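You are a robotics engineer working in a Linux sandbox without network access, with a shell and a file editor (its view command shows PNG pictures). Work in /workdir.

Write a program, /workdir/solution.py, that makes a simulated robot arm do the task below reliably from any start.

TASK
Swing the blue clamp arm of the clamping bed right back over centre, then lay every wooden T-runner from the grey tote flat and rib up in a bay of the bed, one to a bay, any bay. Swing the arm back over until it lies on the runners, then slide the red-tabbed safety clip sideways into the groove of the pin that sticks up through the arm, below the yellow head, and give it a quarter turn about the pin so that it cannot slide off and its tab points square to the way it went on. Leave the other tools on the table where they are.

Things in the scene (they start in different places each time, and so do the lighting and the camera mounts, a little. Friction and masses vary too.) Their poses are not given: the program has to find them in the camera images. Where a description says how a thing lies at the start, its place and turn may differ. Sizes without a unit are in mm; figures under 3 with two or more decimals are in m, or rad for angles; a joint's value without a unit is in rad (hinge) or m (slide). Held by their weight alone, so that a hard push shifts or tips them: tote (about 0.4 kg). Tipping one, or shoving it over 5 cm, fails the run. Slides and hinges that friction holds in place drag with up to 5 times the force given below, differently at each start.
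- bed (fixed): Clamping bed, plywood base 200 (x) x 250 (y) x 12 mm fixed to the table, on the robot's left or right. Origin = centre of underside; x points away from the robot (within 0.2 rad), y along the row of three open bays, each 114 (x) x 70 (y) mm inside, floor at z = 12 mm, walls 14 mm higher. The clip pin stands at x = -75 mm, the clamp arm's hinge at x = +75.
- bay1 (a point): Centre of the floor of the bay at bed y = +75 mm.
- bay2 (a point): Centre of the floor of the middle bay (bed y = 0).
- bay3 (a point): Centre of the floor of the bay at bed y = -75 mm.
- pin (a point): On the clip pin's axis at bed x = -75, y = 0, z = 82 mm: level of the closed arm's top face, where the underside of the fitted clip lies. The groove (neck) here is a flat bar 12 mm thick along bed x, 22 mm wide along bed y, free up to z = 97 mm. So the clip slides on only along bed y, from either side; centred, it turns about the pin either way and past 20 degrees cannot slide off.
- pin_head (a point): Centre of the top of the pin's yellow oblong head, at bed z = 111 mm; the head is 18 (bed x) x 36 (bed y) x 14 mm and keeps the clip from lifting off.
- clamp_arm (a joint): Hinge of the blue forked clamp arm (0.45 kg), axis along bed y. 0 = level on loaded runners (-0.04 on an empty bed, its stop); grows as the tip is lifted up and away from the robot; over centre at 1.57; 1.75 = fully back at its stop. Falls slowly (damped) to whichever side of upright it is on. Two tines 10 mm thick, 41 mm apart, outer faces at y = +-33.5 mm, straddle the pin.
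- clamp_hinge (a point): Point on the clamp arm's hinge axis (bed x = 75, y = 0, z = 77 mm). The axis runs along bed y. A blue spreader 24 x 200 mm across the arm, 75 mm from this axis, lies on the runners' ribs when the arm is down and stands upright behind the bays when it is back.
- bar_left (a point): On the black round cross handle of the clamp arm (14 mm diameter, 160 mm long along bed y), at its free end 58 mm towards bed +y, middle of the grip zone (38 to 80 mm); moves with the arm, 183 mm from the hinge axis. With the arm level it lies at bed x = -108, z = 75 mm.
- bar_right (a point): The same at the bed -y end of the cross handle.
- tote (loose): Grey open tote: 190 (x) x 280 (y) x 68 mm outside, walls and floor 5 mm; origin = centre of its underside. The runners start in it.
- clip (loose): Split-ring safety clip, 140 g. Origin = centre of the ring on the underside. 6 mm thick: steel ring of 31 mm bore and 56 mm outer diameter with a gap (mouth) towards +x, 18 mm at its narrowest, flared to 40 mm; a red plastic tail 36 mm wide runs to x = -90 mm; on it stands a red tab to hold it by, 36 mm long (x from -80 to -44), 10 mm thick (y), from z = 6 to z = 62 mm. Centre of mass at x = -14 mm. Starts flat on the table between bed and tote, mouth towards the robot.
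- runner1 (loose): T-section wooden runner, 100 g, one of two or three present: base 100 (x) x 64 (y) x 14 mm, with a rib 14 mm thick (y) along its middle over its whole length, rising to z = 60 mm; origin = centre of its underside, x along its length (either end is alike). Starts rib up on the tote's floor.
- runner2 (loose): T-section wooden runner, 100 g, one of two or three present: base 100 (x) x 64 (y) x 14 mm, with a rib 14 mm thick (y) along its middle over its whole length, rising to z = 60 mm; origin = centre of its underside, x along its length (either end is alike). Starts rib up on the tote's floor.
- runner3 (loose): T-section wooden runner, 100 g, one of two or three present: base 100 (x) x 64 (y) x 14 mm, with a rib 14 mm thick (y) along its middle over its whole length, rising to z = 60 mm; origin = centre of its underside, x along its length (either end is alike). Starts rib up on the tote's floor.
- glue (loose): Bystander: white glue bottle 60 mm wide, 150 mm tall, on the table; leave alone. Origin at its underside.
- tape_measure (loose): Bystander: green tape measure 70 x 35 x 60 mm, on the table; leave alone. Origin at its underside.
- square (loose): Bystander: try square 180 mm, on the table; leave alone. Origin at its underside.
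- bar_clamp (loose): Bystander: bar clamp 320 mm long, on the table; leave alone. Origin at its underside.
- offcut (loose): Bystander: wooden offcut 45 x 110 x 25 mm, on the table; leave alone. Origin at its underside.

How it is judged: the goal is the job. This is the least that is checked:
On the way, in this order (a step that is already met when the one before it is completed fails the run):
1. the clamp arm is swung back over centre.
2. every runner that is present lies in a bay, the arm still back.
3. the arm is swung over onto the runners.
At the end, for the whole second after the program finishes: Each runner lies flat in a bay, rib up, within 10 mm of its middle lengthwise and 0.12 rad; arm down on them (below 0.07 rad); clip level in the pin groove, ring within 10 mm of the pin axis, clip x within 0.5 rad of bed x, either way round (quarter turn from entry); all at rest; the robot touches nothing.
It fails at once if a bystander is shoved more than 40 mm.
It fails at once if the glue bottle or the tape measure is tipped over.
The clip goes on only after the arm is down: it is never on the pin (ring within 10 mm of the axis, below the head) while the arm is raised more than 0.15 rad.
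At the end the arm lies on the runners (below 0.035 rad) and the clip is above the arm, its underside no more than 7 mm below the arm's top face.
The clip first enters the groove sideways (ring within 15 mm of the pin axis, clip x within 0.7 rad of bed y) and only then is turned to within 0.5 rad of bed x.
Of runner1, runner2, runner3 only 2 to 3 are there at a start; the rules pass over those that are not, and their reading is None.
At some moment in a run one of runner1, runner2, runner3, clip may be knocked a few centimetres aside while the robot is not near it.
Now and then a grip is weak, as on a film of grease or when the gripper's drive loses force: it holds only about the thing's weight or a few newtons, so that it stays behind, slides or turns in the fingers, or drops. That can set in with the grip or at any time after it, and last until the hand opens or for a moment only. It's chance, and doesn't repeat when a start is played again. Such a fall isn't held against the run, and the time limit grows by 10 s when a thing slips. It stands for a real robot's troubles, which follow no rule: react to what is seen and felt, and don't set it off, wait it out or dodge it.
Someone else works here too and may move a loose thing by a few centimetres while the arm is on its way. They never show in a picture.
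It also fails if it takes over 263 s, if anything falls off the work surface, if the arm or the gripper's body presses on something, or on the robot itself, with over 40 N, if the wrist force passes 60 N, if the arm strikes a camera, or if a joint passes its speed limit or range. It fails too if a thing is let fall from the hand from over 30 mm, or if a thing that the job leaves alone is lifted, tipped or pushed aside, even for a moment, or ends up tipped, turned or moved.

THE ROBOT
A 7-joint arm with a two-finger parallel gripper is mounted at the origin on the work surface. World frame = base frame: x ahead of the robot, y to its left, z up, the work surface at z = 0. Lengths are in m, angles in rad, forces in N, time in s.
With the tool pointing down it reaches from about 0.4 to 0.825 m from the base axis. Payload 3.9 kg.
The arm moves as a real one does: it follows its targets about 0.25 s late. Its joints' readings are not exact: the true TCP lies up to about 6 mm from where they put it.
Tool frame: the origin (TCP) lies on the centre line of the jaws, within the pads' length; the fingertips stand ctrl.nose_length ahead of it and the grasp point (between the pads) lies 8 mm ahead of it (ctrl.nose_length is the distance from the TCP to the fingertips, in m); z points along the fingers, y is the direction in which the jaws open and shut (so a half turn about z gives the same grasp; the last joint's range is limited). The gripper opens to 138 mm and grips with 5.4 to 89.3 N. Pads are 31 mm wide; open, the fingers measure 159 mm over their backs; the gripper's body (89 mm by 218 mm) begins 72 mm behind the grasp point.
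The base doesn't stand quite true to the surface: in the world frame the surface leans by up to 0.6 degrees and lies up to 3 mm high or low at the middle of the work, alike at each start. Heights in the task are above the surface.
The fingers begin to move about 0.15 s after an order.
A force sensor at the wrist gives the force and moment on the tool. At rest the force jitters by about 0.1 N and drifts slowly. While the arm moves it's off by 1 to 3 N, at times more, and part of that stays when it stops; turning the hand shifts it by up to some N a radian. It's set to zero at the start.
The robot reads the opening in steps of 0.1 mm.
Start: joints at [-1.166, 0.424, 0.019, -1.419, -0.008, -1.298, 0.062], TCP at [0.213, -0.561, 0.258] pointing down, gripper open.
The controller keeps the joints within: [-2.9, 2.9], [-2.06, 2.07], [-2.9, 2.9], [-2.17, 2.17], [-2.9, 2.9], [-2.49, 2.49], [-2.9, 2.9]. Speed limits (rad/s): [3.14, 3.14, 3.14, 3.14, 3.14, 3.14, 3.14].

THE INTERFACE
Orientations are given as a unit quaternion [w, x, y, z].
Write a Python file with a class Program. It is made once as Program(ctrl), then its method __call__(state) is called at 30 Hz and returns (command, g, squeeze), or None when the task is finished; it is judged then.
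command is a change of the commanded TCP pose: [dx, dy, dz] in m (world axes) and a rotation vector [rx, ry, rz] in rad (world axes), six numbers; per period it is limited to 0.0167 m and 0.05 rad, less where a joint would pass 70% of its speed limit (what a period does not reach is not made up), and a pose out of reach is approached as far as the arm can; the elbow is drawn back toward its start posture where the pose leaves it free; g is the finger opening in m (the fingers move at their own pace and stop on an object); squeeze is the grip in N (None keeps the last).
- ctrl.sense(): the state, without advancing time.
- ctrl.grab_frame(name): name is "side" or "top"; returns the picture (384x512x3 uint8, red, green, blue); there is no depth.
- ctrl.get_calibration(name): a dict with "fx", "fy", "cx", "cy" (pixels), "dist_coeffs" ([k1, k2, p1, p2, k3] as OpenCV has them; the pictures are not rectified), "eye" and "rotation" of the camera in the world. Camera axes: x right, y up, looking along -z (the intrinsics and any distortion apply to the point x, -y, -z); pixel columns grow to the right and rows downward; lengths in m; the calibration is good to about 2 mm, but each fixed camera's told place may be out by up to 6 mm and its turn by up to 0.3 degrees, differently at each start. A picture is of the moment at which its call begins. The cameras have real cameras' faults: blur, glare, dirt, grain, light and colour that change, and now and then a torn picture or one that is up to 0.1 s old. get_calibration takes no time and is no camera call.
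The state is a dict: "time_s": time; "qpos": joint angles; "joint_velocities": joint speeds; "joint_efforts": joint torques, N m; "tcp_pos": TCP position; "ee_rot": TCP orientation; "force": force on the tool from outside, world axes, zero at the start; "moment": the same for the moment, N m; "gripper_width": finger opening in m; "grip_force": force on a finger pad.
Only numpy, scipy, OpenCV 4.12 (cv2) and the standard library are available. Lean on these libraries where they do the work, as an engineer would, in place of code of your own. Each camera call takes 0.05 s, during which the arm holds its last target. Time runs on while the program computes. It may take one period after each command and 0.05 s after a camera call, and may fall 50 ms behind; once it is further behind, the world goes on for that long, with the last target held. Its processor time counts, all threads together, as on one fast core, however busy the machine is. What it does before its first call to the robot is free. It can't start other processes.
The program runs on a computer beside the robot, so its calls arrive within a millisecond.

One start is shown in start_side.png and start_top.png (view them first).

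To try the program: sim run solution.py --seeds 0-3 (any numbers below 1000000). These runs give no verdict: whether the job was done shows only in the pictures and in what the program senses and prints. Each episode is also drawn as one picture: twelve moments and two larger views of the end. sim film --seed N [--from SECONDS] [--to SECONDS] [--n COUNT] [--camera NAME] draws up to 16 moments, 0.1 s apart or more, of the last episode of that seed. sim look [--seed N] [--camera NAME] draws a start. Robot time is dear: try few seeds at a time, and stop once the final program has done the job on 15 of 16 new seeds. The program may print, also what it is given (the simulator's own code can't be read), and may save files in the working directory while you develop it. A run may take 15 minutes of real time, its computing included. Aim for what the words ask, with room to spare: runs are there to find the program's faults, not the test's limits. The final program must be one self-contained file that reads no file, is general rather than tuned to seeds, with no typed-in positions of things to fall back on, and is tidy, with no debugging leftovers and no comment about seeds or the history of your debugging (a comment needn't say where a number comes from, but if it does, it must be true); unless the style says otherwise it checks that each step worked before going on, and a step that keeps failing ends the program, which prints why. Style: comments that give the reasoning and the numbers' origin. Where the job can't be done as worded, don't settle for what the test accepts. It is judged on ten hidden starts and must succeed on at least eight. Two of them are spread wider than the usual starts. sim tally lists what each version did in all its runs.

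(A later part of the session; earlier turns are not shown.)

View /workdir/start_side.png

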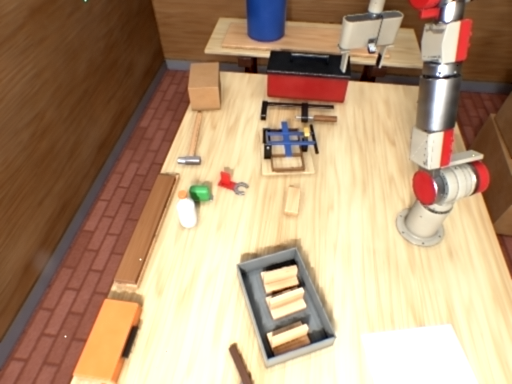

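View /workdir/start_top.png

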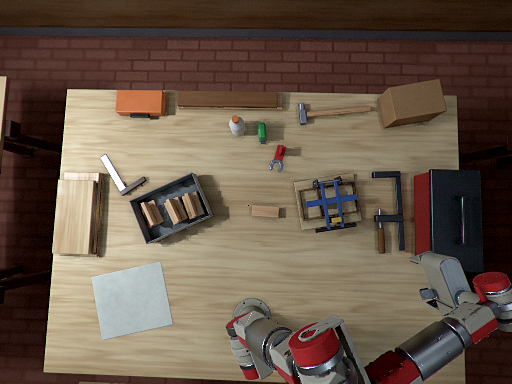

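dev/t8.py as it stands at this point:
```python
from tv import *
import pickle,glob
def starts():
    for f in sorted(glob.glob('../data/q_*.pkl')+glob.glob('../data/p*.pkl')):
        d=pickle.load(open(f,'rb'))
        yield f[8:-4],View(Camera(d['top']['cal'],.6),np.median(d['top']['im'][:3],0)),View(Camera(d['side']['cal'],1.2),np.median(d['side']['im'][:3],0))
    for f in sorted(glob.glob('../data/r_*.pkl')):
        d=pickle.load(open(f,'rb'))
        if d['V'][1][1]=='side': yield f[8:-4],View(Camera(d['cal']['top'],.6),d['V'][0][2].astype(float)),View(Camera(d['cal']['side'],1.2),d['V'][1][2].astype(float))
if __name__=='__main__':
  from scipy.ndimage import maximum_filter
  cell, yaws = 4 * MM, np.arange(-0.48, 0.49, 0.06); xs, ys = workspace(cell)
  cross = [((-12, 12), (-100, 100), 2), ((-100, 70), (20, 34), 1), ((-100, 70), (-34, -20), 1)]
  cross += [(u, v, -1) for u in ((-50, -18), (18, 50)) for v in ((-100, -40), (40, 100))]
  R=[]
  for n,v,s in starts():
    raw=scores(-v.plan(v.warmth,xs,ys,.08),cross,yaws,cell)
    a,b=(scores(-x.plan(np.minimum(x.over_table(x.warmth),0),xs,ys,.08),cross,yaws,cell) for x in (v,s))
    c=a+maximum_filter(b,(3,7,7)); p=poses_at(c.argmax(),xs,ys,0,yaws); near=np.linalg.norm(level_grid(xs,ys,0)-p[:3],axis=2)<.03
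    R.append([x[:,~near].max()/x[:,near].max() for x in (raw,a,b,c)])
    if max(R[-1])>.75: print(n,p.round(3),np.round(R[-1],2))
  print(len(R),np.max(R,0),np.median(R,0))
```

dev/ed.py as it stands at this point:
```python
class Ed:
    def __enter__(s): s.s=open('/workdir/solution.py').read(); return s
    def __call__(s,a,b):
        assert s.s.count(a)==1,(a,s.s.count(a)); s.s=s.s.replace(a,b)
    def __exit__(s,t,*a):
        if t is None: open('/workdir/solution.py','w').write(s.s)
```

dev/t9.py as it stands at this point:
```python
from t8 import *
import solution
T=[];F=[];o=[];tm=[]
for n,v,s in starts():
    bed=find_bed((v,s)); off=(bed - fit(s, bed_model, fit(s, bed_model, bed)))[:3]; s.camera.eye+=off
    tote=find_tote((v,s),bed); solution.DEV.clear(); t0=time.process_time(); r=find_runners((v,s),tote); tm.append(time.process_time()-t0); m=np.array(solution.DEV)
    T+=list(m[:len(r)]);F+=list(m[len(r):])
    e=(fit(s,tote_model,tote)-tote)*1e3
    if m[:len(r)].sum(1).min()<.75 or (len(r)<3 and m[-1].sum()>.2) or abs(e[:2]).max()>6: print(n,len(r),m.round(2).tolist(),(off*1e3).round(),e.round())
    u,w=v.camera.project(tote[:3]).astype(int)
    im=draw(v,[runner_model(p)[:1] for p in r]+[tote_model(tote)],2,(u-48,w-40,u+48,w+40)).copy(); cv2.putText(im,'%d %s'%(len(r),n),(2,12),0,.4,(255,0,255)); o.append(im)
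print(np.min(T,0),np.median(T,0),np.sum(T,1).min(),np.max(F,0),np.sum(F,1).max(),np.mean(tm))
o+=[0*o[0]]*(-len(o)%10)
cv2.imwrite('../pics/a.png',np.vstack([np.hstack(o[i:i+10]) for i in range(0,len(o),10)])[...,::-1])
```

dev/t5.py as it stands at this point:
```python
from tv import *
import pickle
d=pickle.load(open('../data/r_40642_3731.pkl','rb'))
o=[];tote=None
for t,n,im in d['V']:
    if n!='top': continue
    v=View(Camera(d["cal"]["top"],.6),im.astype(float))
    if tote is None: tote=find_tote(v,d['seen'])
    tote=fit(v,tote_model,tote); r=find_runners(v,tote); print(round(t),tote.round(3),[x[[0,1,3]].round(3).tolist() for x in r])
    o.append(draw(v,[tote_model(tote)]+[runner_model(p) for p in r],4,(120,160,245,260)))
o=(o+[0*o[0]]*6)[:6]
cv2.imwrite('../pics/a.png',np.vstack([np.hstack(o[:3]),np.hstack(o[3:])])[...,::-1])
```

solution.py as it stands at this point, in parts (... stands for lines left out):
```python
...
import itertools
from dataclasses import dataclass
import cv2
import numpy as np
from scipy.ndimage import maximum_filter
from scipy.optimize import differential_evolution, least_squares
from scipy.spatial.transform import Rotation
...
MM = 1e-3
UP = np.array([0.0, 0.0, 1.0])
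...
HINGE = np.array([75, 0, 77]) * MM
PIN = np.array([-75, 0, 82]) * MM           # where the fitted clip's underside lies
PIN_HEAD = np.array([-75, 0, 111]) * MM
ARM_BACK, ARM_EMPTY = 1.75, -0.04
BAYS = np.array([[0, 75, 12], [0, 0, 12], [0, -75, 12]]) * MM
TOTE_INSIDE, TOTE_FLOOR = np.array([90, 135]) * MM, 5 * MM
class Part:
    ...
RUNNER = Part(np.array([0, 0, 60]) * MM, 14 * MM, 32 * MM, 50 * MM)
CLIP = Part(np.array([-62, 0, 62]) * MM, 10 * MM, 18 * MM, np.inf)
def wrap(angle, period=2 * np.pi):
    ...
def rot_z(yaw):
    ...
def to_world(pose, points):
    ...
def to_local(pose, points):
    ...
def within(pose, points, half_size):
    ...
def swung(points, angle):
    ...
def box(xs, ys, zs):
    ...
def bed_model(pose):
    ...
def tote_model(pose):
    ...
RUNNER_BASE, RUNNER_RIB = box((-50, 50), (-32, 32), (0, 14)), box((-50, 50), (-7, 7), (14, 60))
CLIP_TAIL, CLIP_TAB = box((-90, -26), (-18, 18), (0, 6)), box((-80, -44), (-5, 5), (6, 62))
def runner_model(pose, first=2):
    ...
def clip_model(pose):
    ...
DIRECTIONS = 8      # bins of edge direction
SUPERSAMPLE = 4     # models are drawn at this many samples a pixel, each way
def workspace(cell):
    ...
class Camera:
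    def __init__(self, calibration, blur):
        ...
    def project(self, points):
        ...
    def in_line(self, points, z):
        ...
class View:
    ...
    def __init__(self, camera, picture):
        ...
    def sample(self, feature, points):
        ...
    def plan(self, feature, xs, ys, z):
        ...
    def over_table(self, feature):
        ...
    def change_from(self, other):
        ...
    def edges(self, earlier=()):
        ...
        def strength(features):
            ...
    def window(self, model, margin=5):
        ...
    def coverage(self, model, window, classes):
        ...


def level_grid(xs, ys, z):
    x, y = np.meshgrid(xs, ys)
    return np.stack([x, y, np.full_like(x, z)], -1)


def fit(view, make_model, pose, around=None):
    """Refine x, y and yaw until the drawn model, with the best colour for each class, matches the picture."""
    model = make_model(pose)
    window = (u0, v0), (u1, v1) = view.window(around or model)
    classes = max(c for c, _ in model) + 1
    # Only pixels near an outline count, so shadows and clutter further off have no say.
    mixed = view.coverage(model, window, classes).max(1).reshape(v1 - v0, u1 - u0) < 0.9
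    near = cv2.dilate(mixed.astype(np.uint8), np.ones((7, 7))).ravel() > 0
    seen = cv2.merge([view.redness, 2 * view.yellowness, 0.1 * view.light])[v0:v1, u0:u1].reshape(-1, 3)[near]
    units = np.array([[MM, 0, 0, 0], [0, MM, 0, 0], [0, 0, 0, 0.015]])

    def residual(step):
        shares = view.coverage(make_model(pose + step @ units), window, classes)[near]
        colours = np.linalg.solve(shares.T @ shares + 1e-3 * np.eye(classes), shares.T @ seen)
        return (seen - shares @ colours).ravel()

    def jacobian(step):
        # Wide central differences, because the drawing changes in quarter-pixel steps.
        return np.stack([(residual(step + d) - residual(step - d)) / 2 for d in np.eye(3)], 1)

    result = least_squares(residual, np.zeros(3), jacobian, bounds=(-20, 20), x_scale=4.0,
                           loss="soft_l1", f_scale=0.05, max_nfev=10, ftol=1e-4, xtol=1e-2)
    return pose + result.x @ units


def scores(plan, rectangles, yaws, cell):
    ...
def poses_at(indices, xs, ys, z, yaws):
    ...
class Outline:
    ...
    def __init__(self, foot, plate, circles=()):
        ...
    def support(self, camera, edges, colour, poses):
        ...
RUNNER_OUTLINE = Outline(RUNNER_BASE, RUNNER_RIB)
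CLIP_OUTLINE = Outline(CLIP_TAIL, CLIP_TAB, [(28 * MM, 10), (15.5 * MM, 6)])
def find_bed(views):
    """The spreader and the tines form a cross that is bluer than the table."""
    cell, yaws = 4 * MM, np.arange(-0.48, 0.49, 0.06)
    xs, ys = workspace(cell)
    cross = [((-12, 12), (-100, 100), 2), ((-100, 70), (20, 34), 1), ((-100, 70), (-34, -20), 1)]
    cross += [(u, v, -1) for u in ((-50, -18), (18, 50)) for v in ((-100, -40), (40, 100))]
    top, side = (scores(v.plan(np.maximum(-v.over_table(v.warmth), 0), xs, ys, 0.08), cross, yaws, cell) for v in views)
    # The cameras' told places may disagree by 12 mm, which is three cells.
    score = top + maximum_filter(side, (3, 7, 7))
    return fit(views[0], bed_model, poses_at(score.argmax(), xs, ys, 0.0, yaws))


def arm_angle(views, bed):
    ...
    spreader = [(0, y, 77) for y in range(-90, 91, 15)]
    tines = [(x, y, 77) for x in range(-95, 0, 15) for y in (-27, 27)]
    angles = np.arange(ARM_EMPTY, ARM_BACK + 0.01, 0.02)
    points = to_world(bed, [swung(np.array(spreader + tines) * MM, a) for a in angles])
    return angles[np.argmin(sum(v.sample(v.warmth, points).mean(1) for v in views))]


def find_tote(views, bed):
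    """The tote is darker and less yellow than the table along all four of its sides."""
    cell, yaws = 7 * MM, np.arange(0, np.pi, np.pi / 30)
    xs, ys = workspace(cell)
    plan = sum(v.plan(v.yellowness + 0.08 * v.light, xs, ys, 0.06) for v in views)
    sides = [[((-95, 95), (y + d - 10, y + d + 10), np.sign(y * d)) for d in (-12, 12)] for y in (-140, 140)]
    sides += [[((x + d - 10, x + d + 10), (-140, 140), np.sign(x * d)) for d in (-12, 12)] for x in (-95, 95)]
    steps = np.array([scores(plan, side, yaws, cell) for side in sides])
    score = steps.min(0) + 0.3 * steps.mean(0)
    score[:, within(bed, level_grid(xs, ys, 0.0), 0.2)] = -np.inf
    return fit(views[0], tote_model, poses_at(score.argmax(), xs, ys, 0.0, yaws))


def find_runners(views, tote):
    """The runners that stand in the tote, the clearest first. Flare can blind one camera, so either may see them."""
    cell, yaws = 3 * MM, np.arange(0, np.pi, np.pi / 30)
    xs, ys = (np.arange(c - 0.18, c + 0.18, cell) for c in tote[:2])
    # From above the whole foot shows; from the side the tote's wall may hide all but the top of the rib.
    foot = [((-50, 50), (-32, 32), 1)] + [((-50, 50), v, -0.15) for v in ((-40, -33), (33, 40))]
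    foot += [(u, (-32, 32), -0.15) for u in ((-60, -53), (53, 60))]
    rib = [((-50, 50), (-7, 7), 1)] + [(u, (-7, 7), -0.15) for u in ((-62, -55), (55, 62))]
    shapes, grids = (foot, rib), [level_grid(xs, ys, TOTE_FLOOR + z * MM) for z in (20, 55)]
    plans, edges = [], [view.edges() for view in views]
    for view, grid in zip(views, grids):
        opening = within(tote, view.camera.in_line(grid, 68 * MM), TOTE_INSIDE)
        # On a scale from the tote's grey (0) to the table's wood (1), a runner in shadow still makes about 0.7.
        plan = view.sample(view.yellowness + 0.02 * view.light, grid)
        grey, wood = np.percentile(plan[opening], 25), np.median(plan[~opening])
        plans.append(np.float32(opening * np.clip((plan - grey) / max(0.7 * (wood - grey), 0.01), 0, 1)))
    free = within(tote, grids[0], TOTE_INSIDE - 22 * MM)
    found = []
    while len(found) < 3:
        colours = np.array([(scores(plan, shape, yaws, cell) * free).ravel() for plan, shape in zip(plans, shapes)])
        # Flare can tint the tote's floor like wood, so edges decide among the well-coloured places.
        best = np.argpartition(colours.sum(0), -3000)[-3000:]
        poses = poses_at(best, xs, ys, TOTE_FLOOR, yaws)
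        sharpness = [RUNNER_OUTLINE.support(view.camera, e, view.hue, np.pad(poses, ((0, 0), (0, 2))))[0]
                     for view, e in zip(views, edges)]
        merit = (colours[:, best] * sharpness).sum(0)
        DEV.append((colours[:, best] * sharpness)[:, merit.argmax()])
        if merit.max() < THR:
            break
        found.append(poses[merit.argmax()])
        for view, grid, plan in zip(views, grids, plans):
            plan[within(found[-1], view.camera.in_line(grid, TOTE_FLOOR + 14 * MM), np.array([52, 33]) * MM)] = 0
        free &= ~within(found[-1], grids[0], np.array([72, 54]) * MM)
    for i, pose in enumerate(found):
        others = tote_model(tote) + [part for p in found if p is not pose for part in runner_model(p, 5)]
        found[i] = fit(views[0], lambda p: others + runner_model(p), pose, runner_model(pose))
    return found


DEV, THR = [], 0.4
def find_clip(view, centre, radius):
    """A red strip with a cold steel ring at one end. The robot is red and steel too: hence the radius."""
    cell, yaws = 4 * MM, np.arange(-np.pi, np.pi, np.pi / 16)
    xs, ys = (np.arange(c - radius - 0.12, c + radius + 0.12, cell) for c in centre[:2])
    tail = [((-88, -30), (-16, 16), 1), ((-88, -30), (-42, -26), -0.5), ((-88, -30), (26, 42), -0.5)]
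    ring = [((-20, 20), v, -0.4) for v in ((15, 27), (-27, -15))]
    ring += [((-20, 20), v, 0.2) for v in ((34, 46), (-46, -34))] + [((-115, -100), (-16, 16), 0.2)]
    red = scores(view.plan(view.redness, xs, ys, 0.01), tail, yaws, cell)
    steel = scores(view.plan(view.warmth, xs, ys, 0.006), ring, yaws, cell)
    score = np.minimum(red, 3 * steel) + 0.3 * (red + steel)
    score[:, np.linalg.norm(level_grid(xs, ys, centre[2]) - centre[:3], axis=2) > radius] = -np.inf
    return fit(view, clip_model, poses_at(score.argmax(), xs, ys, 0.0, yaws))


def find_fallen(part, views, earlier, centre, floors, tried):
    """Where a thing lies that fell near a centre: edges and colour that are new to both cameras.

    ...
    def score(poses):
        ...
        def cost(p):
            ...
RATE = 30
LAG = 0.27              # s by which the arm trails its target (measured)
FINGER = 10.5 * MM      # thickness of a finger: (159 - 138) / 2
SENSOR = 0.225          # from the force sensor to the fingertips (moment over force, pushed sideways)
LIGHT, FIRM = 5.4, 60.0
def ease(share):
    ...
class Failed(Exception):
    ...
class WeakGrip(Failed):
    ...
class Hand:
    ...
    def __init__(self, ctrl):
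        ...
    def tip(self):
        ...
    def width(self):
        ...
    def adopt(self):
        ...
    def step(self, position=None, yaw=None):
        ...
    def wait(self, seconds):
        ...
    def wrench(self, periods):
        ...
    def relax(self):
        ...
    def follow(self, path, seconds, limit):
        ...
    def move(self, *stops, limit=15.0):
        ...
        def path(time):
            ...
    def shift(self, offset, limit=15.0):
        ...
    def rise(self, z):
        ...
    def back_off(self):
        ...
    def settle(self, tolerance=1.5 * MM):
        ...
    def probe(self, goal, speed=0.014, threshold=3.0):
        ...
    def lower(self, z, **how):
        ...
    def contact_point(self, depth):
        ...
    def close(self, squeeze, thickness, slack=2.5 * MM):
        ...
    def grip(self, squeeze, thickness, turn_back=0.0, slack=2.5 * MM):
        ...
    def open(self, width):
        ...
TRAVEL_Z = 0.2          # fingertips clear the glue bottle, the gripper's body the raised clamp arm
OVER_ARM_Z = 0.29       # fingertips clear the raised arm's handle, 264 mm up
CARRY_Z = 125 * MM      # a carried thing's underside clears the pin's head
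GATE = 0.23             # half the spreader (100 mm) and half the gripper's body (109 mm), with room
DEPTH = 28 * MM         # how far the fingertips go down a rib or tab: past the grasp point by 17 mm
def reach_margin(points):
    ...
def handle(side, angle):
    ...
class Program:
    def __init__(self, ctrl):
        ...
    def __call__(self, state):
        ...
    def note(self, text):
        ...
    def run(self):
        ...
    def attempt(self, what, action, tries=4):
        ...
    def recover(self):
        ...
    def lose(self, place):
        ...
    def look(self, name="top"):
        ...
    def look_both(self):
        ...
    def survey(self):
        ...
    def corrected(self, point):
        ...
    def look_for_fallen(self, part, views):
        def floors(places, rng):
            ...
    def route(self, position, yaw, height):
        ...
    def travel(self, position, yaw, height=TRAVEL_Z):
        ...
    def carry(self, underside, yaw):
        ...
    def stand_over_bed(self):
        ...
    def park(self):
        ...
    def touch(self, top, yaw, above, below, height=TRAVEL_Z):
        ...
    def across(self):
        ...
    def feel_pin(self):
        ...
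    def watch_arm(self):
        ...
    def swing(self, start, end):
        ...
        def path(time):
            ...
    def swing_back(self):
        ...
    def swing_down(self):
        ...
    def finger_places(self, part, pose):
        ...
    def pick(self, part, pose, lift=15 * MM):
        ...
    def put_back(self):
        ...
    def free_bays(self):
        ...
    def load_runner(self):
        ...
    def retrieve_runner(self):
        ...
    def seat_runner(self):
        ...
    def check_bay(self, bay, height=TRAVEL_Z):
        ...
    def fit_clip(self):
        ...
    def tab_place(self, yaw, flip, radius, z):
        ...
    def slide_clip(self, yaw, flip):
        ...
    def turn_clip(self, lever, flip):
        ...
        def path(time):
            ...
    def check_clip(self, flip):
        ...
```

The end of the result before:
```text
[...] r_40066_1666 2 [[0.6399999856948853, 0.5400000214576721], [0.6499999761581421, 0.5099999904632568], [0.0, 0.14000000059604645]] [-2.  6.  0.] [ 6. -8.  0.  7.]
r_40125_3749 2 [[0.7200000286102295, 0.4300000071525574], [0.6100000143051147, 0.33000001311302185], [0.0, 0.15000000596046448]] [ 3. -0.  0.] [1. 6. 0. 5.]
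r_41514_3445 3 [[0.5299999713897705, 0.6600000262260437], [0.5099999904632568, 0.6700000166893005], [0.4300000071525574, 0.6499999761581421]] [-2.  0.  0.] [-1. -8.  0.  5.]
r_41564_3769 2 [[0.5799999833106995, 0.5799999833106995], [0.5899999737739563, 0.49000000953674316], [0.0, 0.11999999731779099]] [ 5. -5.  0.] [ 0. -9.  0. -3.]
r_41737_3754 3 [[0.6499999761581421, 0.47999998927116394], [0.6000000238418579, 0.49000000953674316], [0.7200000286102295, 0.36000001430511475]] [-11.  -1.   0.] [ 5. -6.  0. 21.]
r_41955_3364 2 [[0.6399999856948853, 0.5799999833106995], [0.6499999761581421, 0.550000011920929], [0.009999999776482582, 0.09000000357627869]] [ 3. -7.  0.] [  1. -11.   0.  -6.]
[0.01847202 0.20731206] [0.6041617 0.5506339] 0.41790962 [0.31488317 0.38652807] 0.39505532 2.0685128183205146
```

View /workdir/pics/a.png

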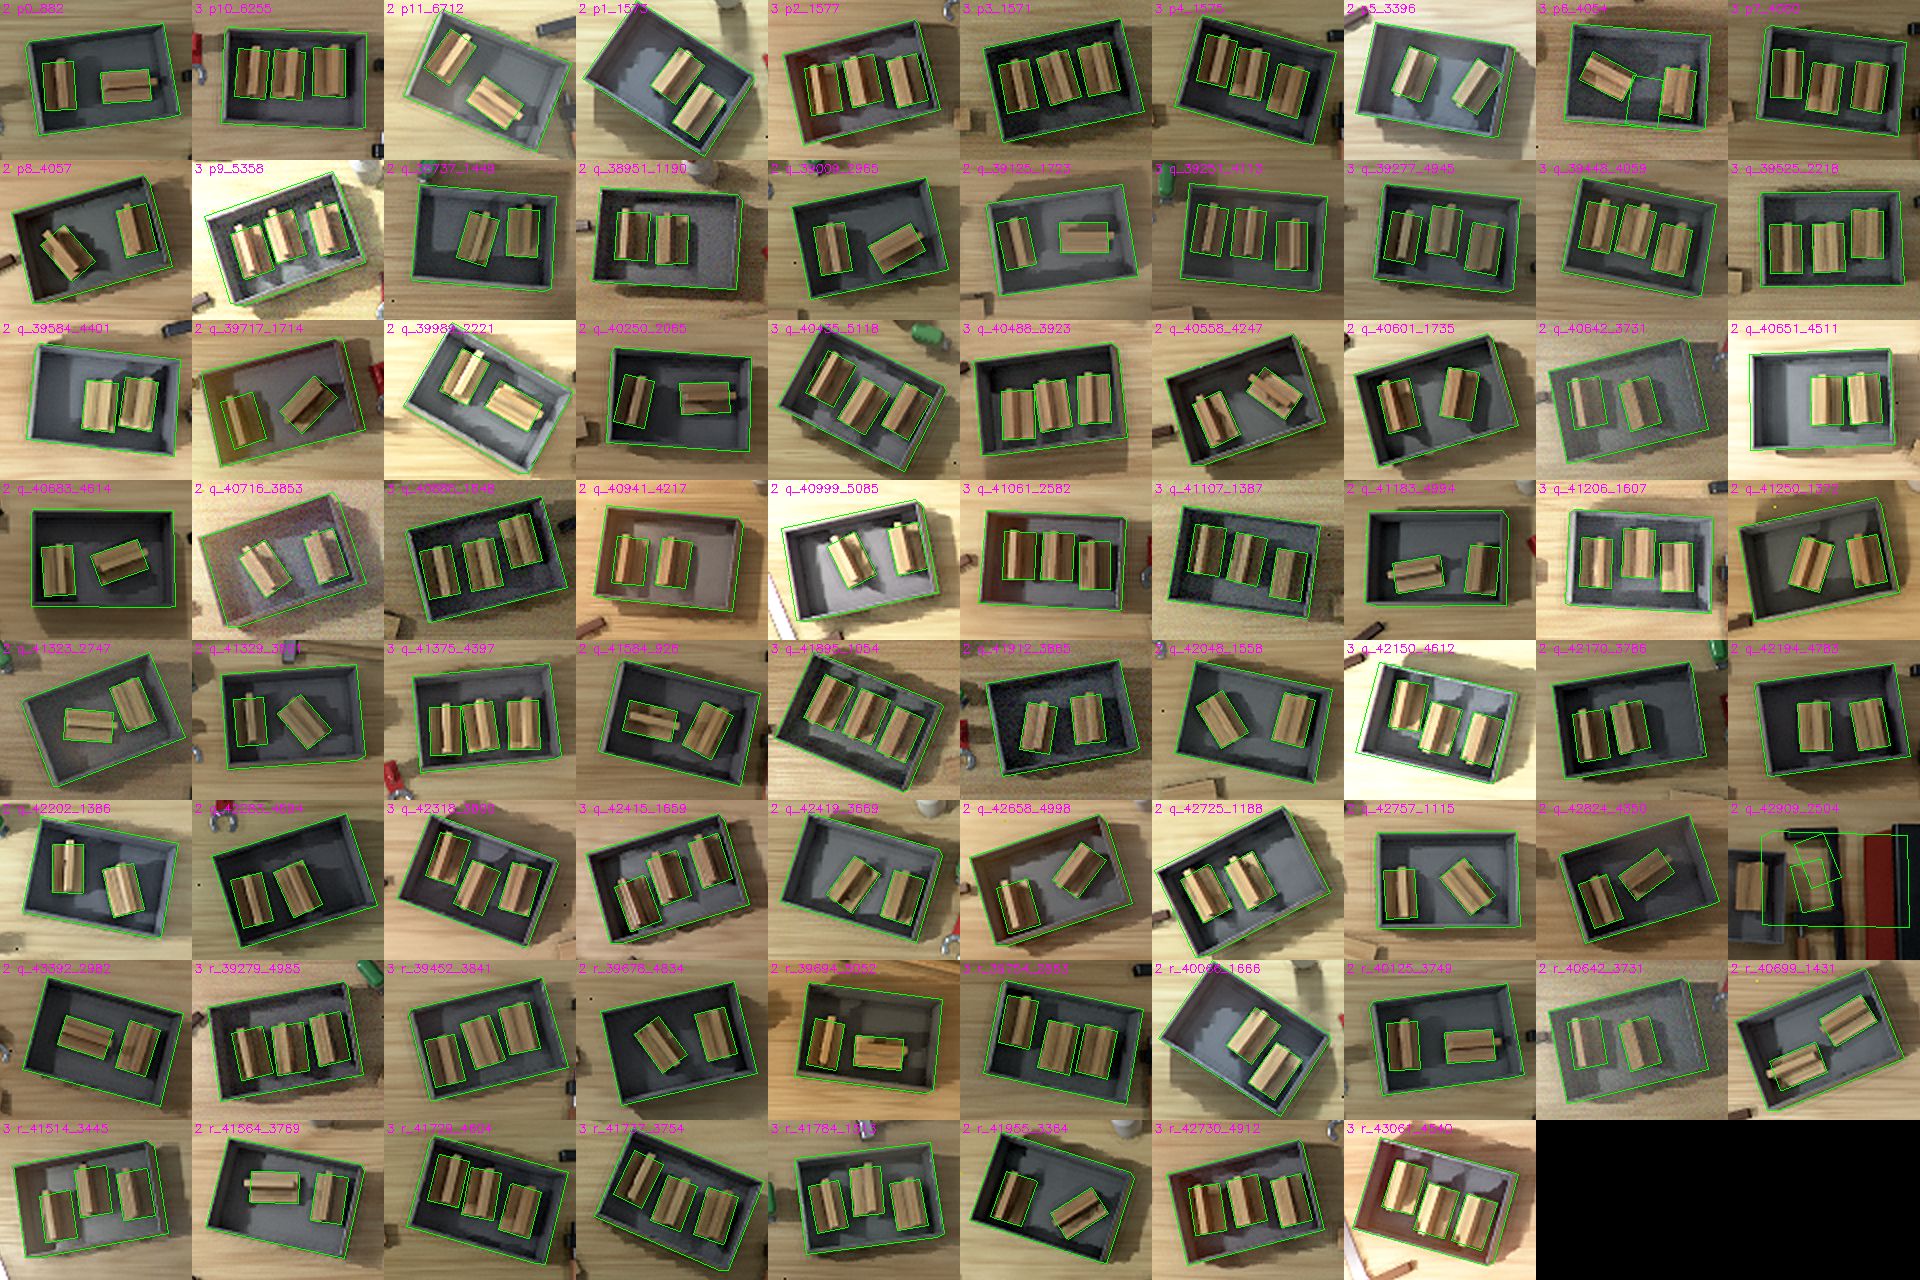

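```bash
cd /workdir/dev && cat > t10.py <<'E'
from t8 import *
import v14
cell, yaws = 7 * MM, np.arange(0, np.pi, np.pi / 30); xs, ys = workspace(cell)
def sides(wo,far=12):
    s = [[((-95, 95), (y + d - 10, y + d + 10), w) for d,w in ((-12*np.sign(y),1),(far*np.sign(y),-wo))] for y in (-140, 140)]
    return s+[[((x + d - 10, x + d + 10), (-140, 140), w) for d,w in ((-12*np.sign(x),1),(far*np.sign(x),-wo))] for x in (-95, 95)]
def sc(plan,wo,k=.3):
    st=np.array([scores(np.float32(plan),s,yaws,cell) for s in sides(wo)]); return st.min(0)+k*st.mean(0)
R=[];N=[]
for n,v,s in starts():
    bed=find_bed((v,s)); s.camera.eye+=(bed - fit(s, bed_model, fit(s, bed_model, bed)))[:3]
    tote=v14.find_tote(v,bed) if '42909' in n else find_tote((v,s),bed)
    g=level_grid(xs,ys,0.); near=np.linalg.norm(g-tote[:3],axis=2)<.04; ok=~within(bed,g,.2)
    f=[-x.plan(x.over_table(x.yellowness+.08*x.light),xs,ys,.06) for x in (v,s)]
    red=[x.plan(x.over_table(x.redness),xs,ys,.06) for x in (v,s)]
    wm=[-x.plan(x.over_table(x.warmth),xs,ys,.06) for x in (v,s)]
    V=[sc(f[0],1),sc(sum(f),1),sc(sum(np.clip(x,0,.08) for x in f),1),sc(sum(np.clip(x,0,.08)*(r<.03) for x,r in zip(f,red)),1),
       sc(sum(np.clip(x,0,.08)*(r<.03) for x,r in zip(f,red)),.5),sc(sum(np.clip(x,0,.1) for x in wm),1),sc(sum(np.clip(x,0,.1) for x in wm),.5),sc(sum(np.clip(x,0,.1) for x in wm),1,1),sc(sum(np.clip(x,0,.15) for x in wm),.7,1)]
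    R.append([x[:,ok&~near].max()/x[:,near].max() for x in V]+[np.linalg.norm((poses_at(np.where(ok,x,-9).argmax(),xs,ys,0,yaws)-tote)[:2])*1e3 for x in V]); N.append(n)
R=np.array(R); np.set_printoptions(precision=2,suppress=True,linewidth=200)
print(R.max(0),np.sort(R,0)[-2],np.median(R,0),[N[i] for i in R.argmax(0)[:9]],sep='\n')
E
python t10.py
```

```text
[  1.59   1.35   1.04   0.91   0.76   0.83   0.93   0.74   0.75  82.58 236.12  58.49  19.72  21.49  21.49  21.49  21.49  21.49]
[ 0.86  0.85  0.81  0.82  0.75  0.81  0.81  0.69  0.72 12.65 13.04 12.65 12.65 19.59 13.45 14.54 12.65 13.6 ]
[0.45 0.39 0.43 0.47 0.58 0.46 0.55 0.47 0.53 3.36 3.79 5.04 5.16 4.93 5.85 5.92 5.6  5.46]
['q_39717_1714', 'q_42909_2504', 'q_39717_1714', 'p7_4060', 'p7_4060', 'p3_1571', 'p11_6712', 'p11_6712', 'p11_6712']
```

```bash
cd /workdir/dev && python - <<'E'
from ed import Ed
src=open('../solution.py').read()
c=src.index('def find_tote(views, bed):'); d=src.index('def find_clip')
with Ed() as rep:
    rep(src[c:d],'''def find_tote(views, bed):
    """The tote is greyer than the table along all four of its sides."""
    cell, yaws = 7 * MM, np.arange(0, np.pi, np.pi / 30)
    xs, ys = workspace(cell)
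    # Capped, so that one very strong contrast does not outweigh four fair ones.
    plan = sum(v.plan(np.clip(-v.over_table(v.warmth), 0, 0.1), xs, ys, 0.06) for v in views)
    sides = [[((-95, 95), (y + d - 10, y + d + 10), -np.sign(y * d)) for d in (-12, 12)] for y in (-140, 140)]
    sides += [[((x + d - 10, x + d + 10), (-140, 140), -np.sign(x * d)) for d in (-12, 12)] for x in (-95, 95)]
    steps = np.array([scores(plan, side, yaws, cell) for side in sides])
    score = steps.min(0) + steps.mean(0)
    score[:, within(bed, level_grid(xs, ys, 0.0), 0.2)] = -np.inf
    return fit(views[0], tote_model, poses_at(score.argmax(), xs, ys, 0.0, yaws))


def woodenness(view, tote, grid):
    """An image on a scale from the tote's grey (0) to a runner in shadow (1), and the places seen in the tote."""
    opening = within(tote, view.camera.in_line(grid, 68 * MM), TOTE_INSIDE)
    feature = view.yellowness + 0.02 * view.light
    plan = view.sample(feature, grid)
    grey, table = np.percentile(plan[opening], 25), np.median(plan[~opening])
    # In shadow a runner's wood gets about 0.7 of the way from the grey to the table's.
    return np.float32(np.clip((feature - grey) / max(0.7 * (table - grey), 0.01), 0, 1)), opening


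def find_runners(views, tote):
    """The runners that stand in the tote, the clearest first."""
    top, side = views
    cell, yaws = 3 * MM, np.arange(0, np.pi, np.pi / 30)
    xs, ys = (np.arange(c - 0.18, c + 0.18, cell) for c in tote[:2])
    grid = level_grid(xs, ys, TOTE_FLOOR + 20 * MM)
    wood, opening = woodenness(top, tote, grid)
    plan = top.sample(wood, grid) * opening
    side_wood, _ = woodenness(side, tote, level_grid(xs, ys, 60 * MM))
    shape = [((-50, 50), (-32, 32), 1)]
    shape += [((-50, 50), v, -0.15) for v in ((-40, -33), (33, 40))]
    shape += [(u, (-32, 32), -0.15) for u in ((-60, -53), (53, 60))]
    edges = [view.edges() for view in views]
    free = within(tote, grid, TOTE_INSIDE - 22 * MM)
    found = []
    while len(found) < 3:
        score = (scores(plan, shape, yaws, cell) * free).ravel()
        # Flare can tint the tote's floor like wood, so edges decide among the well-coloured places.
        best = np.argpartition(score, -3000)[-3000:]
        poses = poses_at(best, xs, ys, TOTE_FLOOR, yaws)
        sharp, side_sharp = (RUNNER_OUTLINE.support(v.camera, e, v.hue, np.pad(poses, ((0, 0), (0, 2))))[0]
                             for v, e in zip(views, edges))
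        # Flare can also wash a runner out. Then the side camera vouches for its rib, which shows over the wall;
        # it has no veto, as the robot may be in its way.
        along = np.c_[np.cos(poses[:, 3]), np.sin(poses[:, 3]), np.zeros(len(poses))]
        ribs = poses[:, None, :3] + 50 * MM * UP + np.linspace(-40, 40, 9)[:, None] * MM * along[:, None]
        merit = score[best] * sharp * (1 + 2 * side_sharp * side.sample(side_wood, ribs).mean(1))
        DEV.append(np.array([merit,score[best], sharp, side_sharp * side.sample(side_wood, ribs).mean(1)])[:, merit.argmax()])
        if merit.max() < THR:
            break
        found.append(poses[merit.argmax()])
        plan[within(found[-1], grid, np.array([52, 33]) * MM)] = 0
        free &= ~within(found[-1], grid, np.array([72, 54]) * MM)
    for i, pose in enumerate(found):
        others = tote_model(tote) + [part for p in found if p is not pose for part in runner_model(p, 5)]
        found[i] = fit(top, lambda p: others + runner_model(p), pose, runner_model(pose))
    return found


DEV, THR = [], 0.33
''')
E
cat > t9.py <<'E'
from t8 import *
import solution,v14
np.set_printoptions(precision=2,suppress=True,linewidth=200)
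T=[];F=[];o=[];tm=[]
for n,v,s in starts():
    bed=find_bed((v,s)); off=(bed - fit(s, bed_model, fit(s, bed_model, bed)))[:3]; s.camera.eye+=off
    tote=find_tote((v,s),bed); t2=fit(v,tote_model,tote); solution.DEV.clear(); t0=time.process_time(); r=find_runners((v,s),t2); t1=time.process_time(); r0=v14.find_runners(v,t2); tm.append((t1-t0,time.process_time()-t1)); m=np.array(solution.DEV)
    T+=list(m[:len(r)]);F+=list(m[len(r):])
    dd=max([min(np.linalg.norm((a-b)[:2]) for b in r0) for a in r])*1e3
    if m[:len(r),0].min()<.75 or (len(r)<3 and m[-1,0]>.12) or len(r)!=len(r0) or dd>1.5 or abs(t2-tote)[:2].max()>.003: print(n,len(r),len(r0),round(dd,1),(t2-tote)*1e3,*m)
    u,w=v.camera.project(tote[:3]).astype(int)
    im=draw(v,[runner_model(p)[:1] for p in r]+[tote_model(t2)],2,(u-48,w-40,u+48,w+40)).copy(); cv2.putText(im,'%d %s'%(len(r),n),(2,12),0,.4,(255,0,255)); o.append(im)
print(np.min(T,0),np.median(T,0),np.max(F,0),np.mean(tm,0))
o+=[0*o[0]]*(-len(o)%10)
cv2.imwrite('../pics/a.png',np.vstack([np.hstack(o[i:i+10]) for i in range(0,len(o),10)])[...,::-1])
d=pickle.load(open('../data/r_40642_3731.pkl','rb')); V=d['V']
s=View(Camera(d['cal']['side'],1.2),[x for x in V if x[1]=='side' and 62<x[0]<68][0][2].astype(float)); s0=View(s.camera,V[1][2].astype(float)); s.camera.eye+=(d['seen'] - fit(s0, bed_model, fit(s0, bed_model, d['seen'])))[:3]
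for t,n,im in V:
    if n=='top' and 50<t<68:
        solution.DEV.clear(); print(t,find_runners((View(Camera(d['cal']['top'],.6),im.astype(float)),s),d['tote']),*solution.DEV)
E
python t9.py
```

View /workdir/pics/a.png

```text
p11_6712 2 2 0.4 [0. 0. 0. 0.] [1.31 0.85 0.65 0.68] [1.14 0.79 0.73 0.48] [0.16 0.31 0.39 0.14]
p6_4054 2 2 0.0 [0. 0. 0. 0.] [1.07 0.76 0.67 0.54] [1.   0.72 0.6  0.65] [0.15 0.2  0.42 0.41]
p8_4057 2 2 0.1 [0. 0. 0. 0.] [1.37 0.87 0.68 0.66] [1.27 0.84 0.67 0.63] [0.17 0.24 0.47 0.27]
q_39717_1714 2 1 150.2 [  4.7  -17.73   0.    -0.23] [1.32 0.84 0.66 0.69] [0.53 0.54 0.45 0.59] [0.16 0.41 0.38 0.02]
q_40642_3731 2 2 0.0 [0.12 0.32 0.   0.94] [0.7  0.61 0.52 0.6 ] [0.55 0.53 0.45 0.66] [0.09 0.26 0.34 0.02]
q_40716_3853 2 2 0.0 [  4.48 -15.57   0.    -0.74] [0.79 0.63 0.53 0.68] [0.7  0.63 0.44 0.76] [0.15 0.39 0.28 0.17]
q_40941_4217 2 2 0.2 [ 0.07  0.03  0.   -0.3 ] [1.33 0.83 0.66 0.73] [1.09 0.71 0.68 0.62] [0.16 0.53 0.28 0.03]
q_41912_3865 2 2 0.0 [0. 0. 0. 0.] [1.   0.74 0.56 0.7 ] [0.96 0.73 0.57 0.66] [0.18 0.21 0.51 0.3 ]
q_42658_4998 2 2 0.0 [0. 0. 0. 0.] [1.25 0.9  0.61 0.64] [1.19 0.71 0.74 0.64] [0.21 0.6  0.32 0.04]
q_42909_2504 3 3 0.3 [ 0.   -0.    0.    0.04] [1.22 0.89 0.68 0.5 ] [0.92 0.74 0.63 0.49] [0.5  0.56 0.47 0.45]
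r_40642_3731 2 2 0.0 [0.12 0.32 0.   0.94] [0.7  0.61 0.52 0.6 ] [0.55 0.53 0.45 0.66] [0.09 0.26 0.34 0.02]
[0.5  0.53 0.44 0.39] [1.3  0.86 0.69 0.64] [0.21 0.6  0.51 0.56] [1.37 0.96]
60.5167 [array([0.46, 0.38, 0.01, 0.17])] [0.43 0.43 0.43 0.65] [0.1  0.29 0.32 0.02]
64.5833 [array([0.46, 0.38, 0.01, 0.16])] [0.48 0.45 0.47 0.64] [0.09 0.27 0.3  0.02]
```

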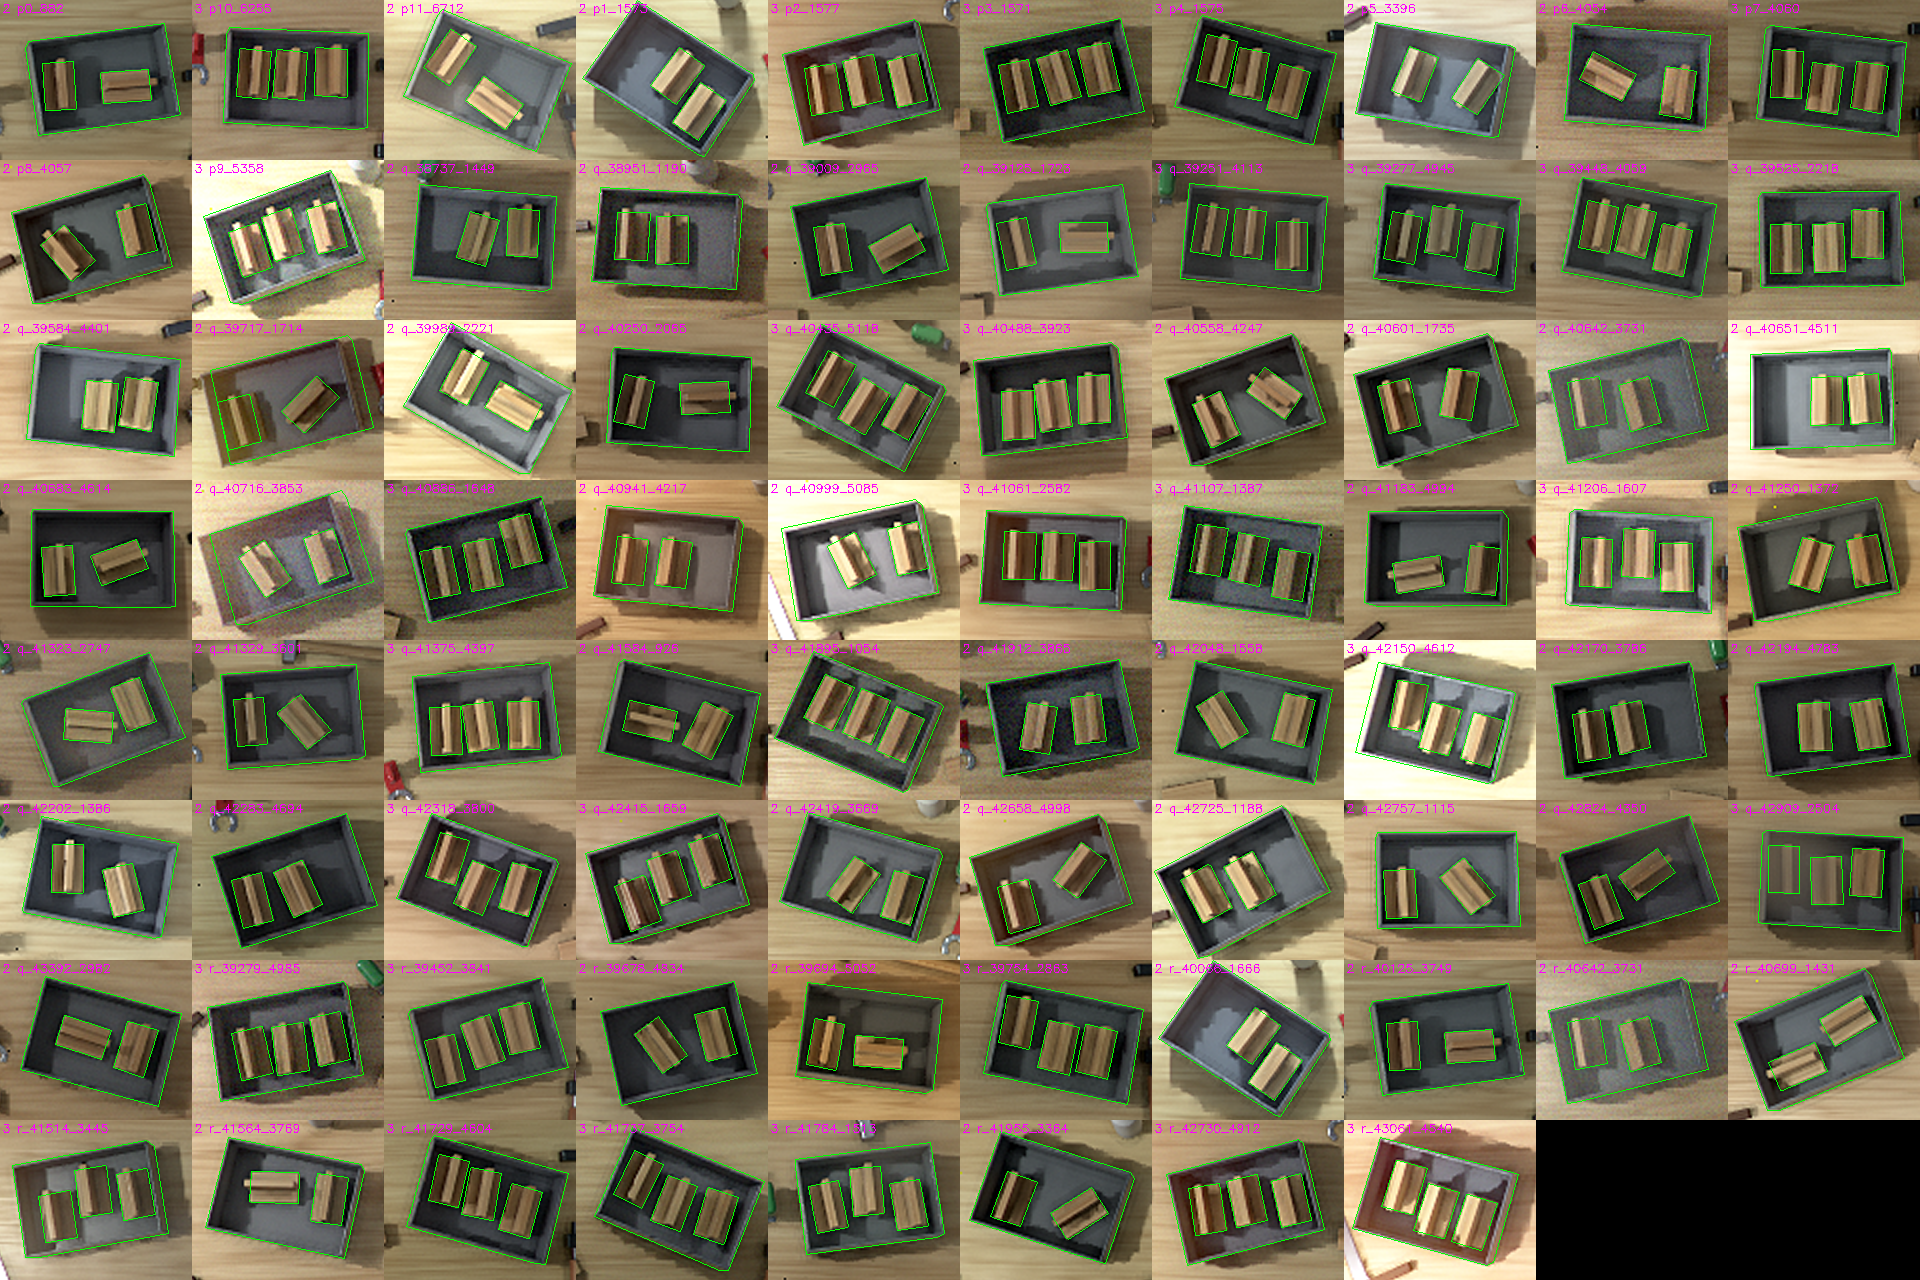

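```bash
cd /workdir/dev && python - <<'E'
from ed import Ed
src=open('../solution.py').read()
c=src.index('def fit(view, make_model'); d=src.index('    def jacobian(step):')
with Ed() as rep:
    rep(src[c:d],'''def mismatch(view, model, around):
    """A function that tells how far a drawn model, with the best colour for each class, is from the picture."""
    window = (u0, v0), (u1, v1) = view.window(around)
    classes = max(c for c, _ in model) + 1
    # Only pixels near an outline count, so shadows and clutter further off have no say.
    mixed = view.coverage(model, window, classes).max(1).reshape(v1 - v0, u1 - u0) < 0.9
    near = cv2.dilate(mixed.astype(np.uint8), np.ones((7, 7))).ravel() > 0
    seen = cv2.merge([view.redness, 2 * view.yellowness, 0.1 * view.light])[v0:v1, u0:u1].reshape(-1, 3)[near]

    def errors(moved):
        shares = view.coverage(moved, window, classes)[near]
        colours = np.linalg.solve(shares.T @ shares + 1e-3 * np.eye(classes), shares.T @ seen)
        return (seen - shares @ colours).ravel()

    return errors


def fit(views, make_model, pose, around=None):
    """Refine x, y and yaw until the drawn model matches the pictures."""
    model = make_model(pose)
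    mismatches = [mismatch(view, model, around or model) for view in views]
    units = np.array([[MM, 0, 0, 0], [0, MM, 0, 0], [0, 0, 0, 0.015]])

    def residual(step):
        moved = make_model(pose + step @ units)
        return np.concatenate([errors(moved) for errors in mismatches])

''')
    rep("fit(views[0], bed_model,","fit(views[:1], bed_model,")
    rep("return fit(views[0], tote_model,","return fit(views, tote_model,")
    rep("fit(top, lambda p","fit([top], lambda p")
    rep("fit(view, clip_model","fit([view], clip_model")
    rep("(1 + 2 * side_sharp","(1 + 4 * side_sharp")
    rep("[], 0.33","[], 0.35")
E
sed -i 's/fit(s, bed_model, fit(s, bed_model/fit([s], bed_model, fit([s], bed_model/; s/fit(s0, bed_model, fit(s0, bed_model/fit([s0], bed_model, fit([s0], bed_model/; s/t2=fit(v,tote_model,tote)/t2=fit((v,s),tote_model,fit((v,s),tote_model,tote))/; s/<.75 or/<1 or/; s/>.12)/>.2)/' t9.py; python t9.py
```

View /workdir/pics/a.png

```text
p6_4054 2 2 0.0 [0. 0. 0. 0.] [1.61 0.76 0.67 0.54] [1.56 0.73 0.6  0.65] [0.2  0.18 0.41 0.41]
q_39717_1714 2 1 136.5 [ 0.99 -4.65  0.    1.93] [2.01 0.82 0.64 0.7 ] [0.59 0.55 0.41 0.4 ] [0.35 0.58 0.25 0.34]
q_40642_3731 2 2 0.0 [ 0.16 -0.47  0.   -0.29] [1.08 0.61 0.52 0.61] [0.88 0.52 0.46 0.66] [0.11 0.22 0.29 0.18]
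q_41061_2582 3 3 0.7 [-0.02 -5.35  0.   -2.45] [2.45 0.88 0.74 0.69] [2.17 0.87 0.7  0.64] [1.75 0.73 0.64 0.68]
q_41912_3865 2 2 0.0 [0. 0. 0. 0.] [1.54 0.73 0.56 0.7 ] [1.51 0.7  0.59 0.66] [0.24 0.21 0.51 0.32]
q_42658_4998 2 2 0.3 [ 0.25 -0.45  0.    0.95] [1.94 0.88 0.62 0.65] [1.88 0.69 0.71 0.7 ] [0.22 0.61 0.32 0.04]
q_42909_2504 3 3 0.2 [ 0.1   0.04  0.   -0.89] [1.88 0.89 0.66 0.55] [1.37 0.74 0.62 0.5 ] [0.72 0.56 0.49 0.41]
r_40642_3731 2 2 0.0 [ 0.16 -0.47  0.   -0.29] [1.08 0.61 0.52 0.61] [0.88 0.52 0.46 0.66] [0.11 0.22 0.29 0.18]
[0.59 0.52 0.41 0.39] [2.02 0.85 0.7  0.64] [0.35 0.61 0.51 0.56] [1.51 0.91]
60.5167 [array([0.46, 0.38, 0.01, 0.17])] [0.67 0.43 0.43 0.65] [0.1  0.29 0.32 0.02]
64.5833 [array([0.46, 0.38, 0.01, 0.16])] [0.76 0.45 0.47 0.64] [0.09 0.27 0.3  0.02]
```

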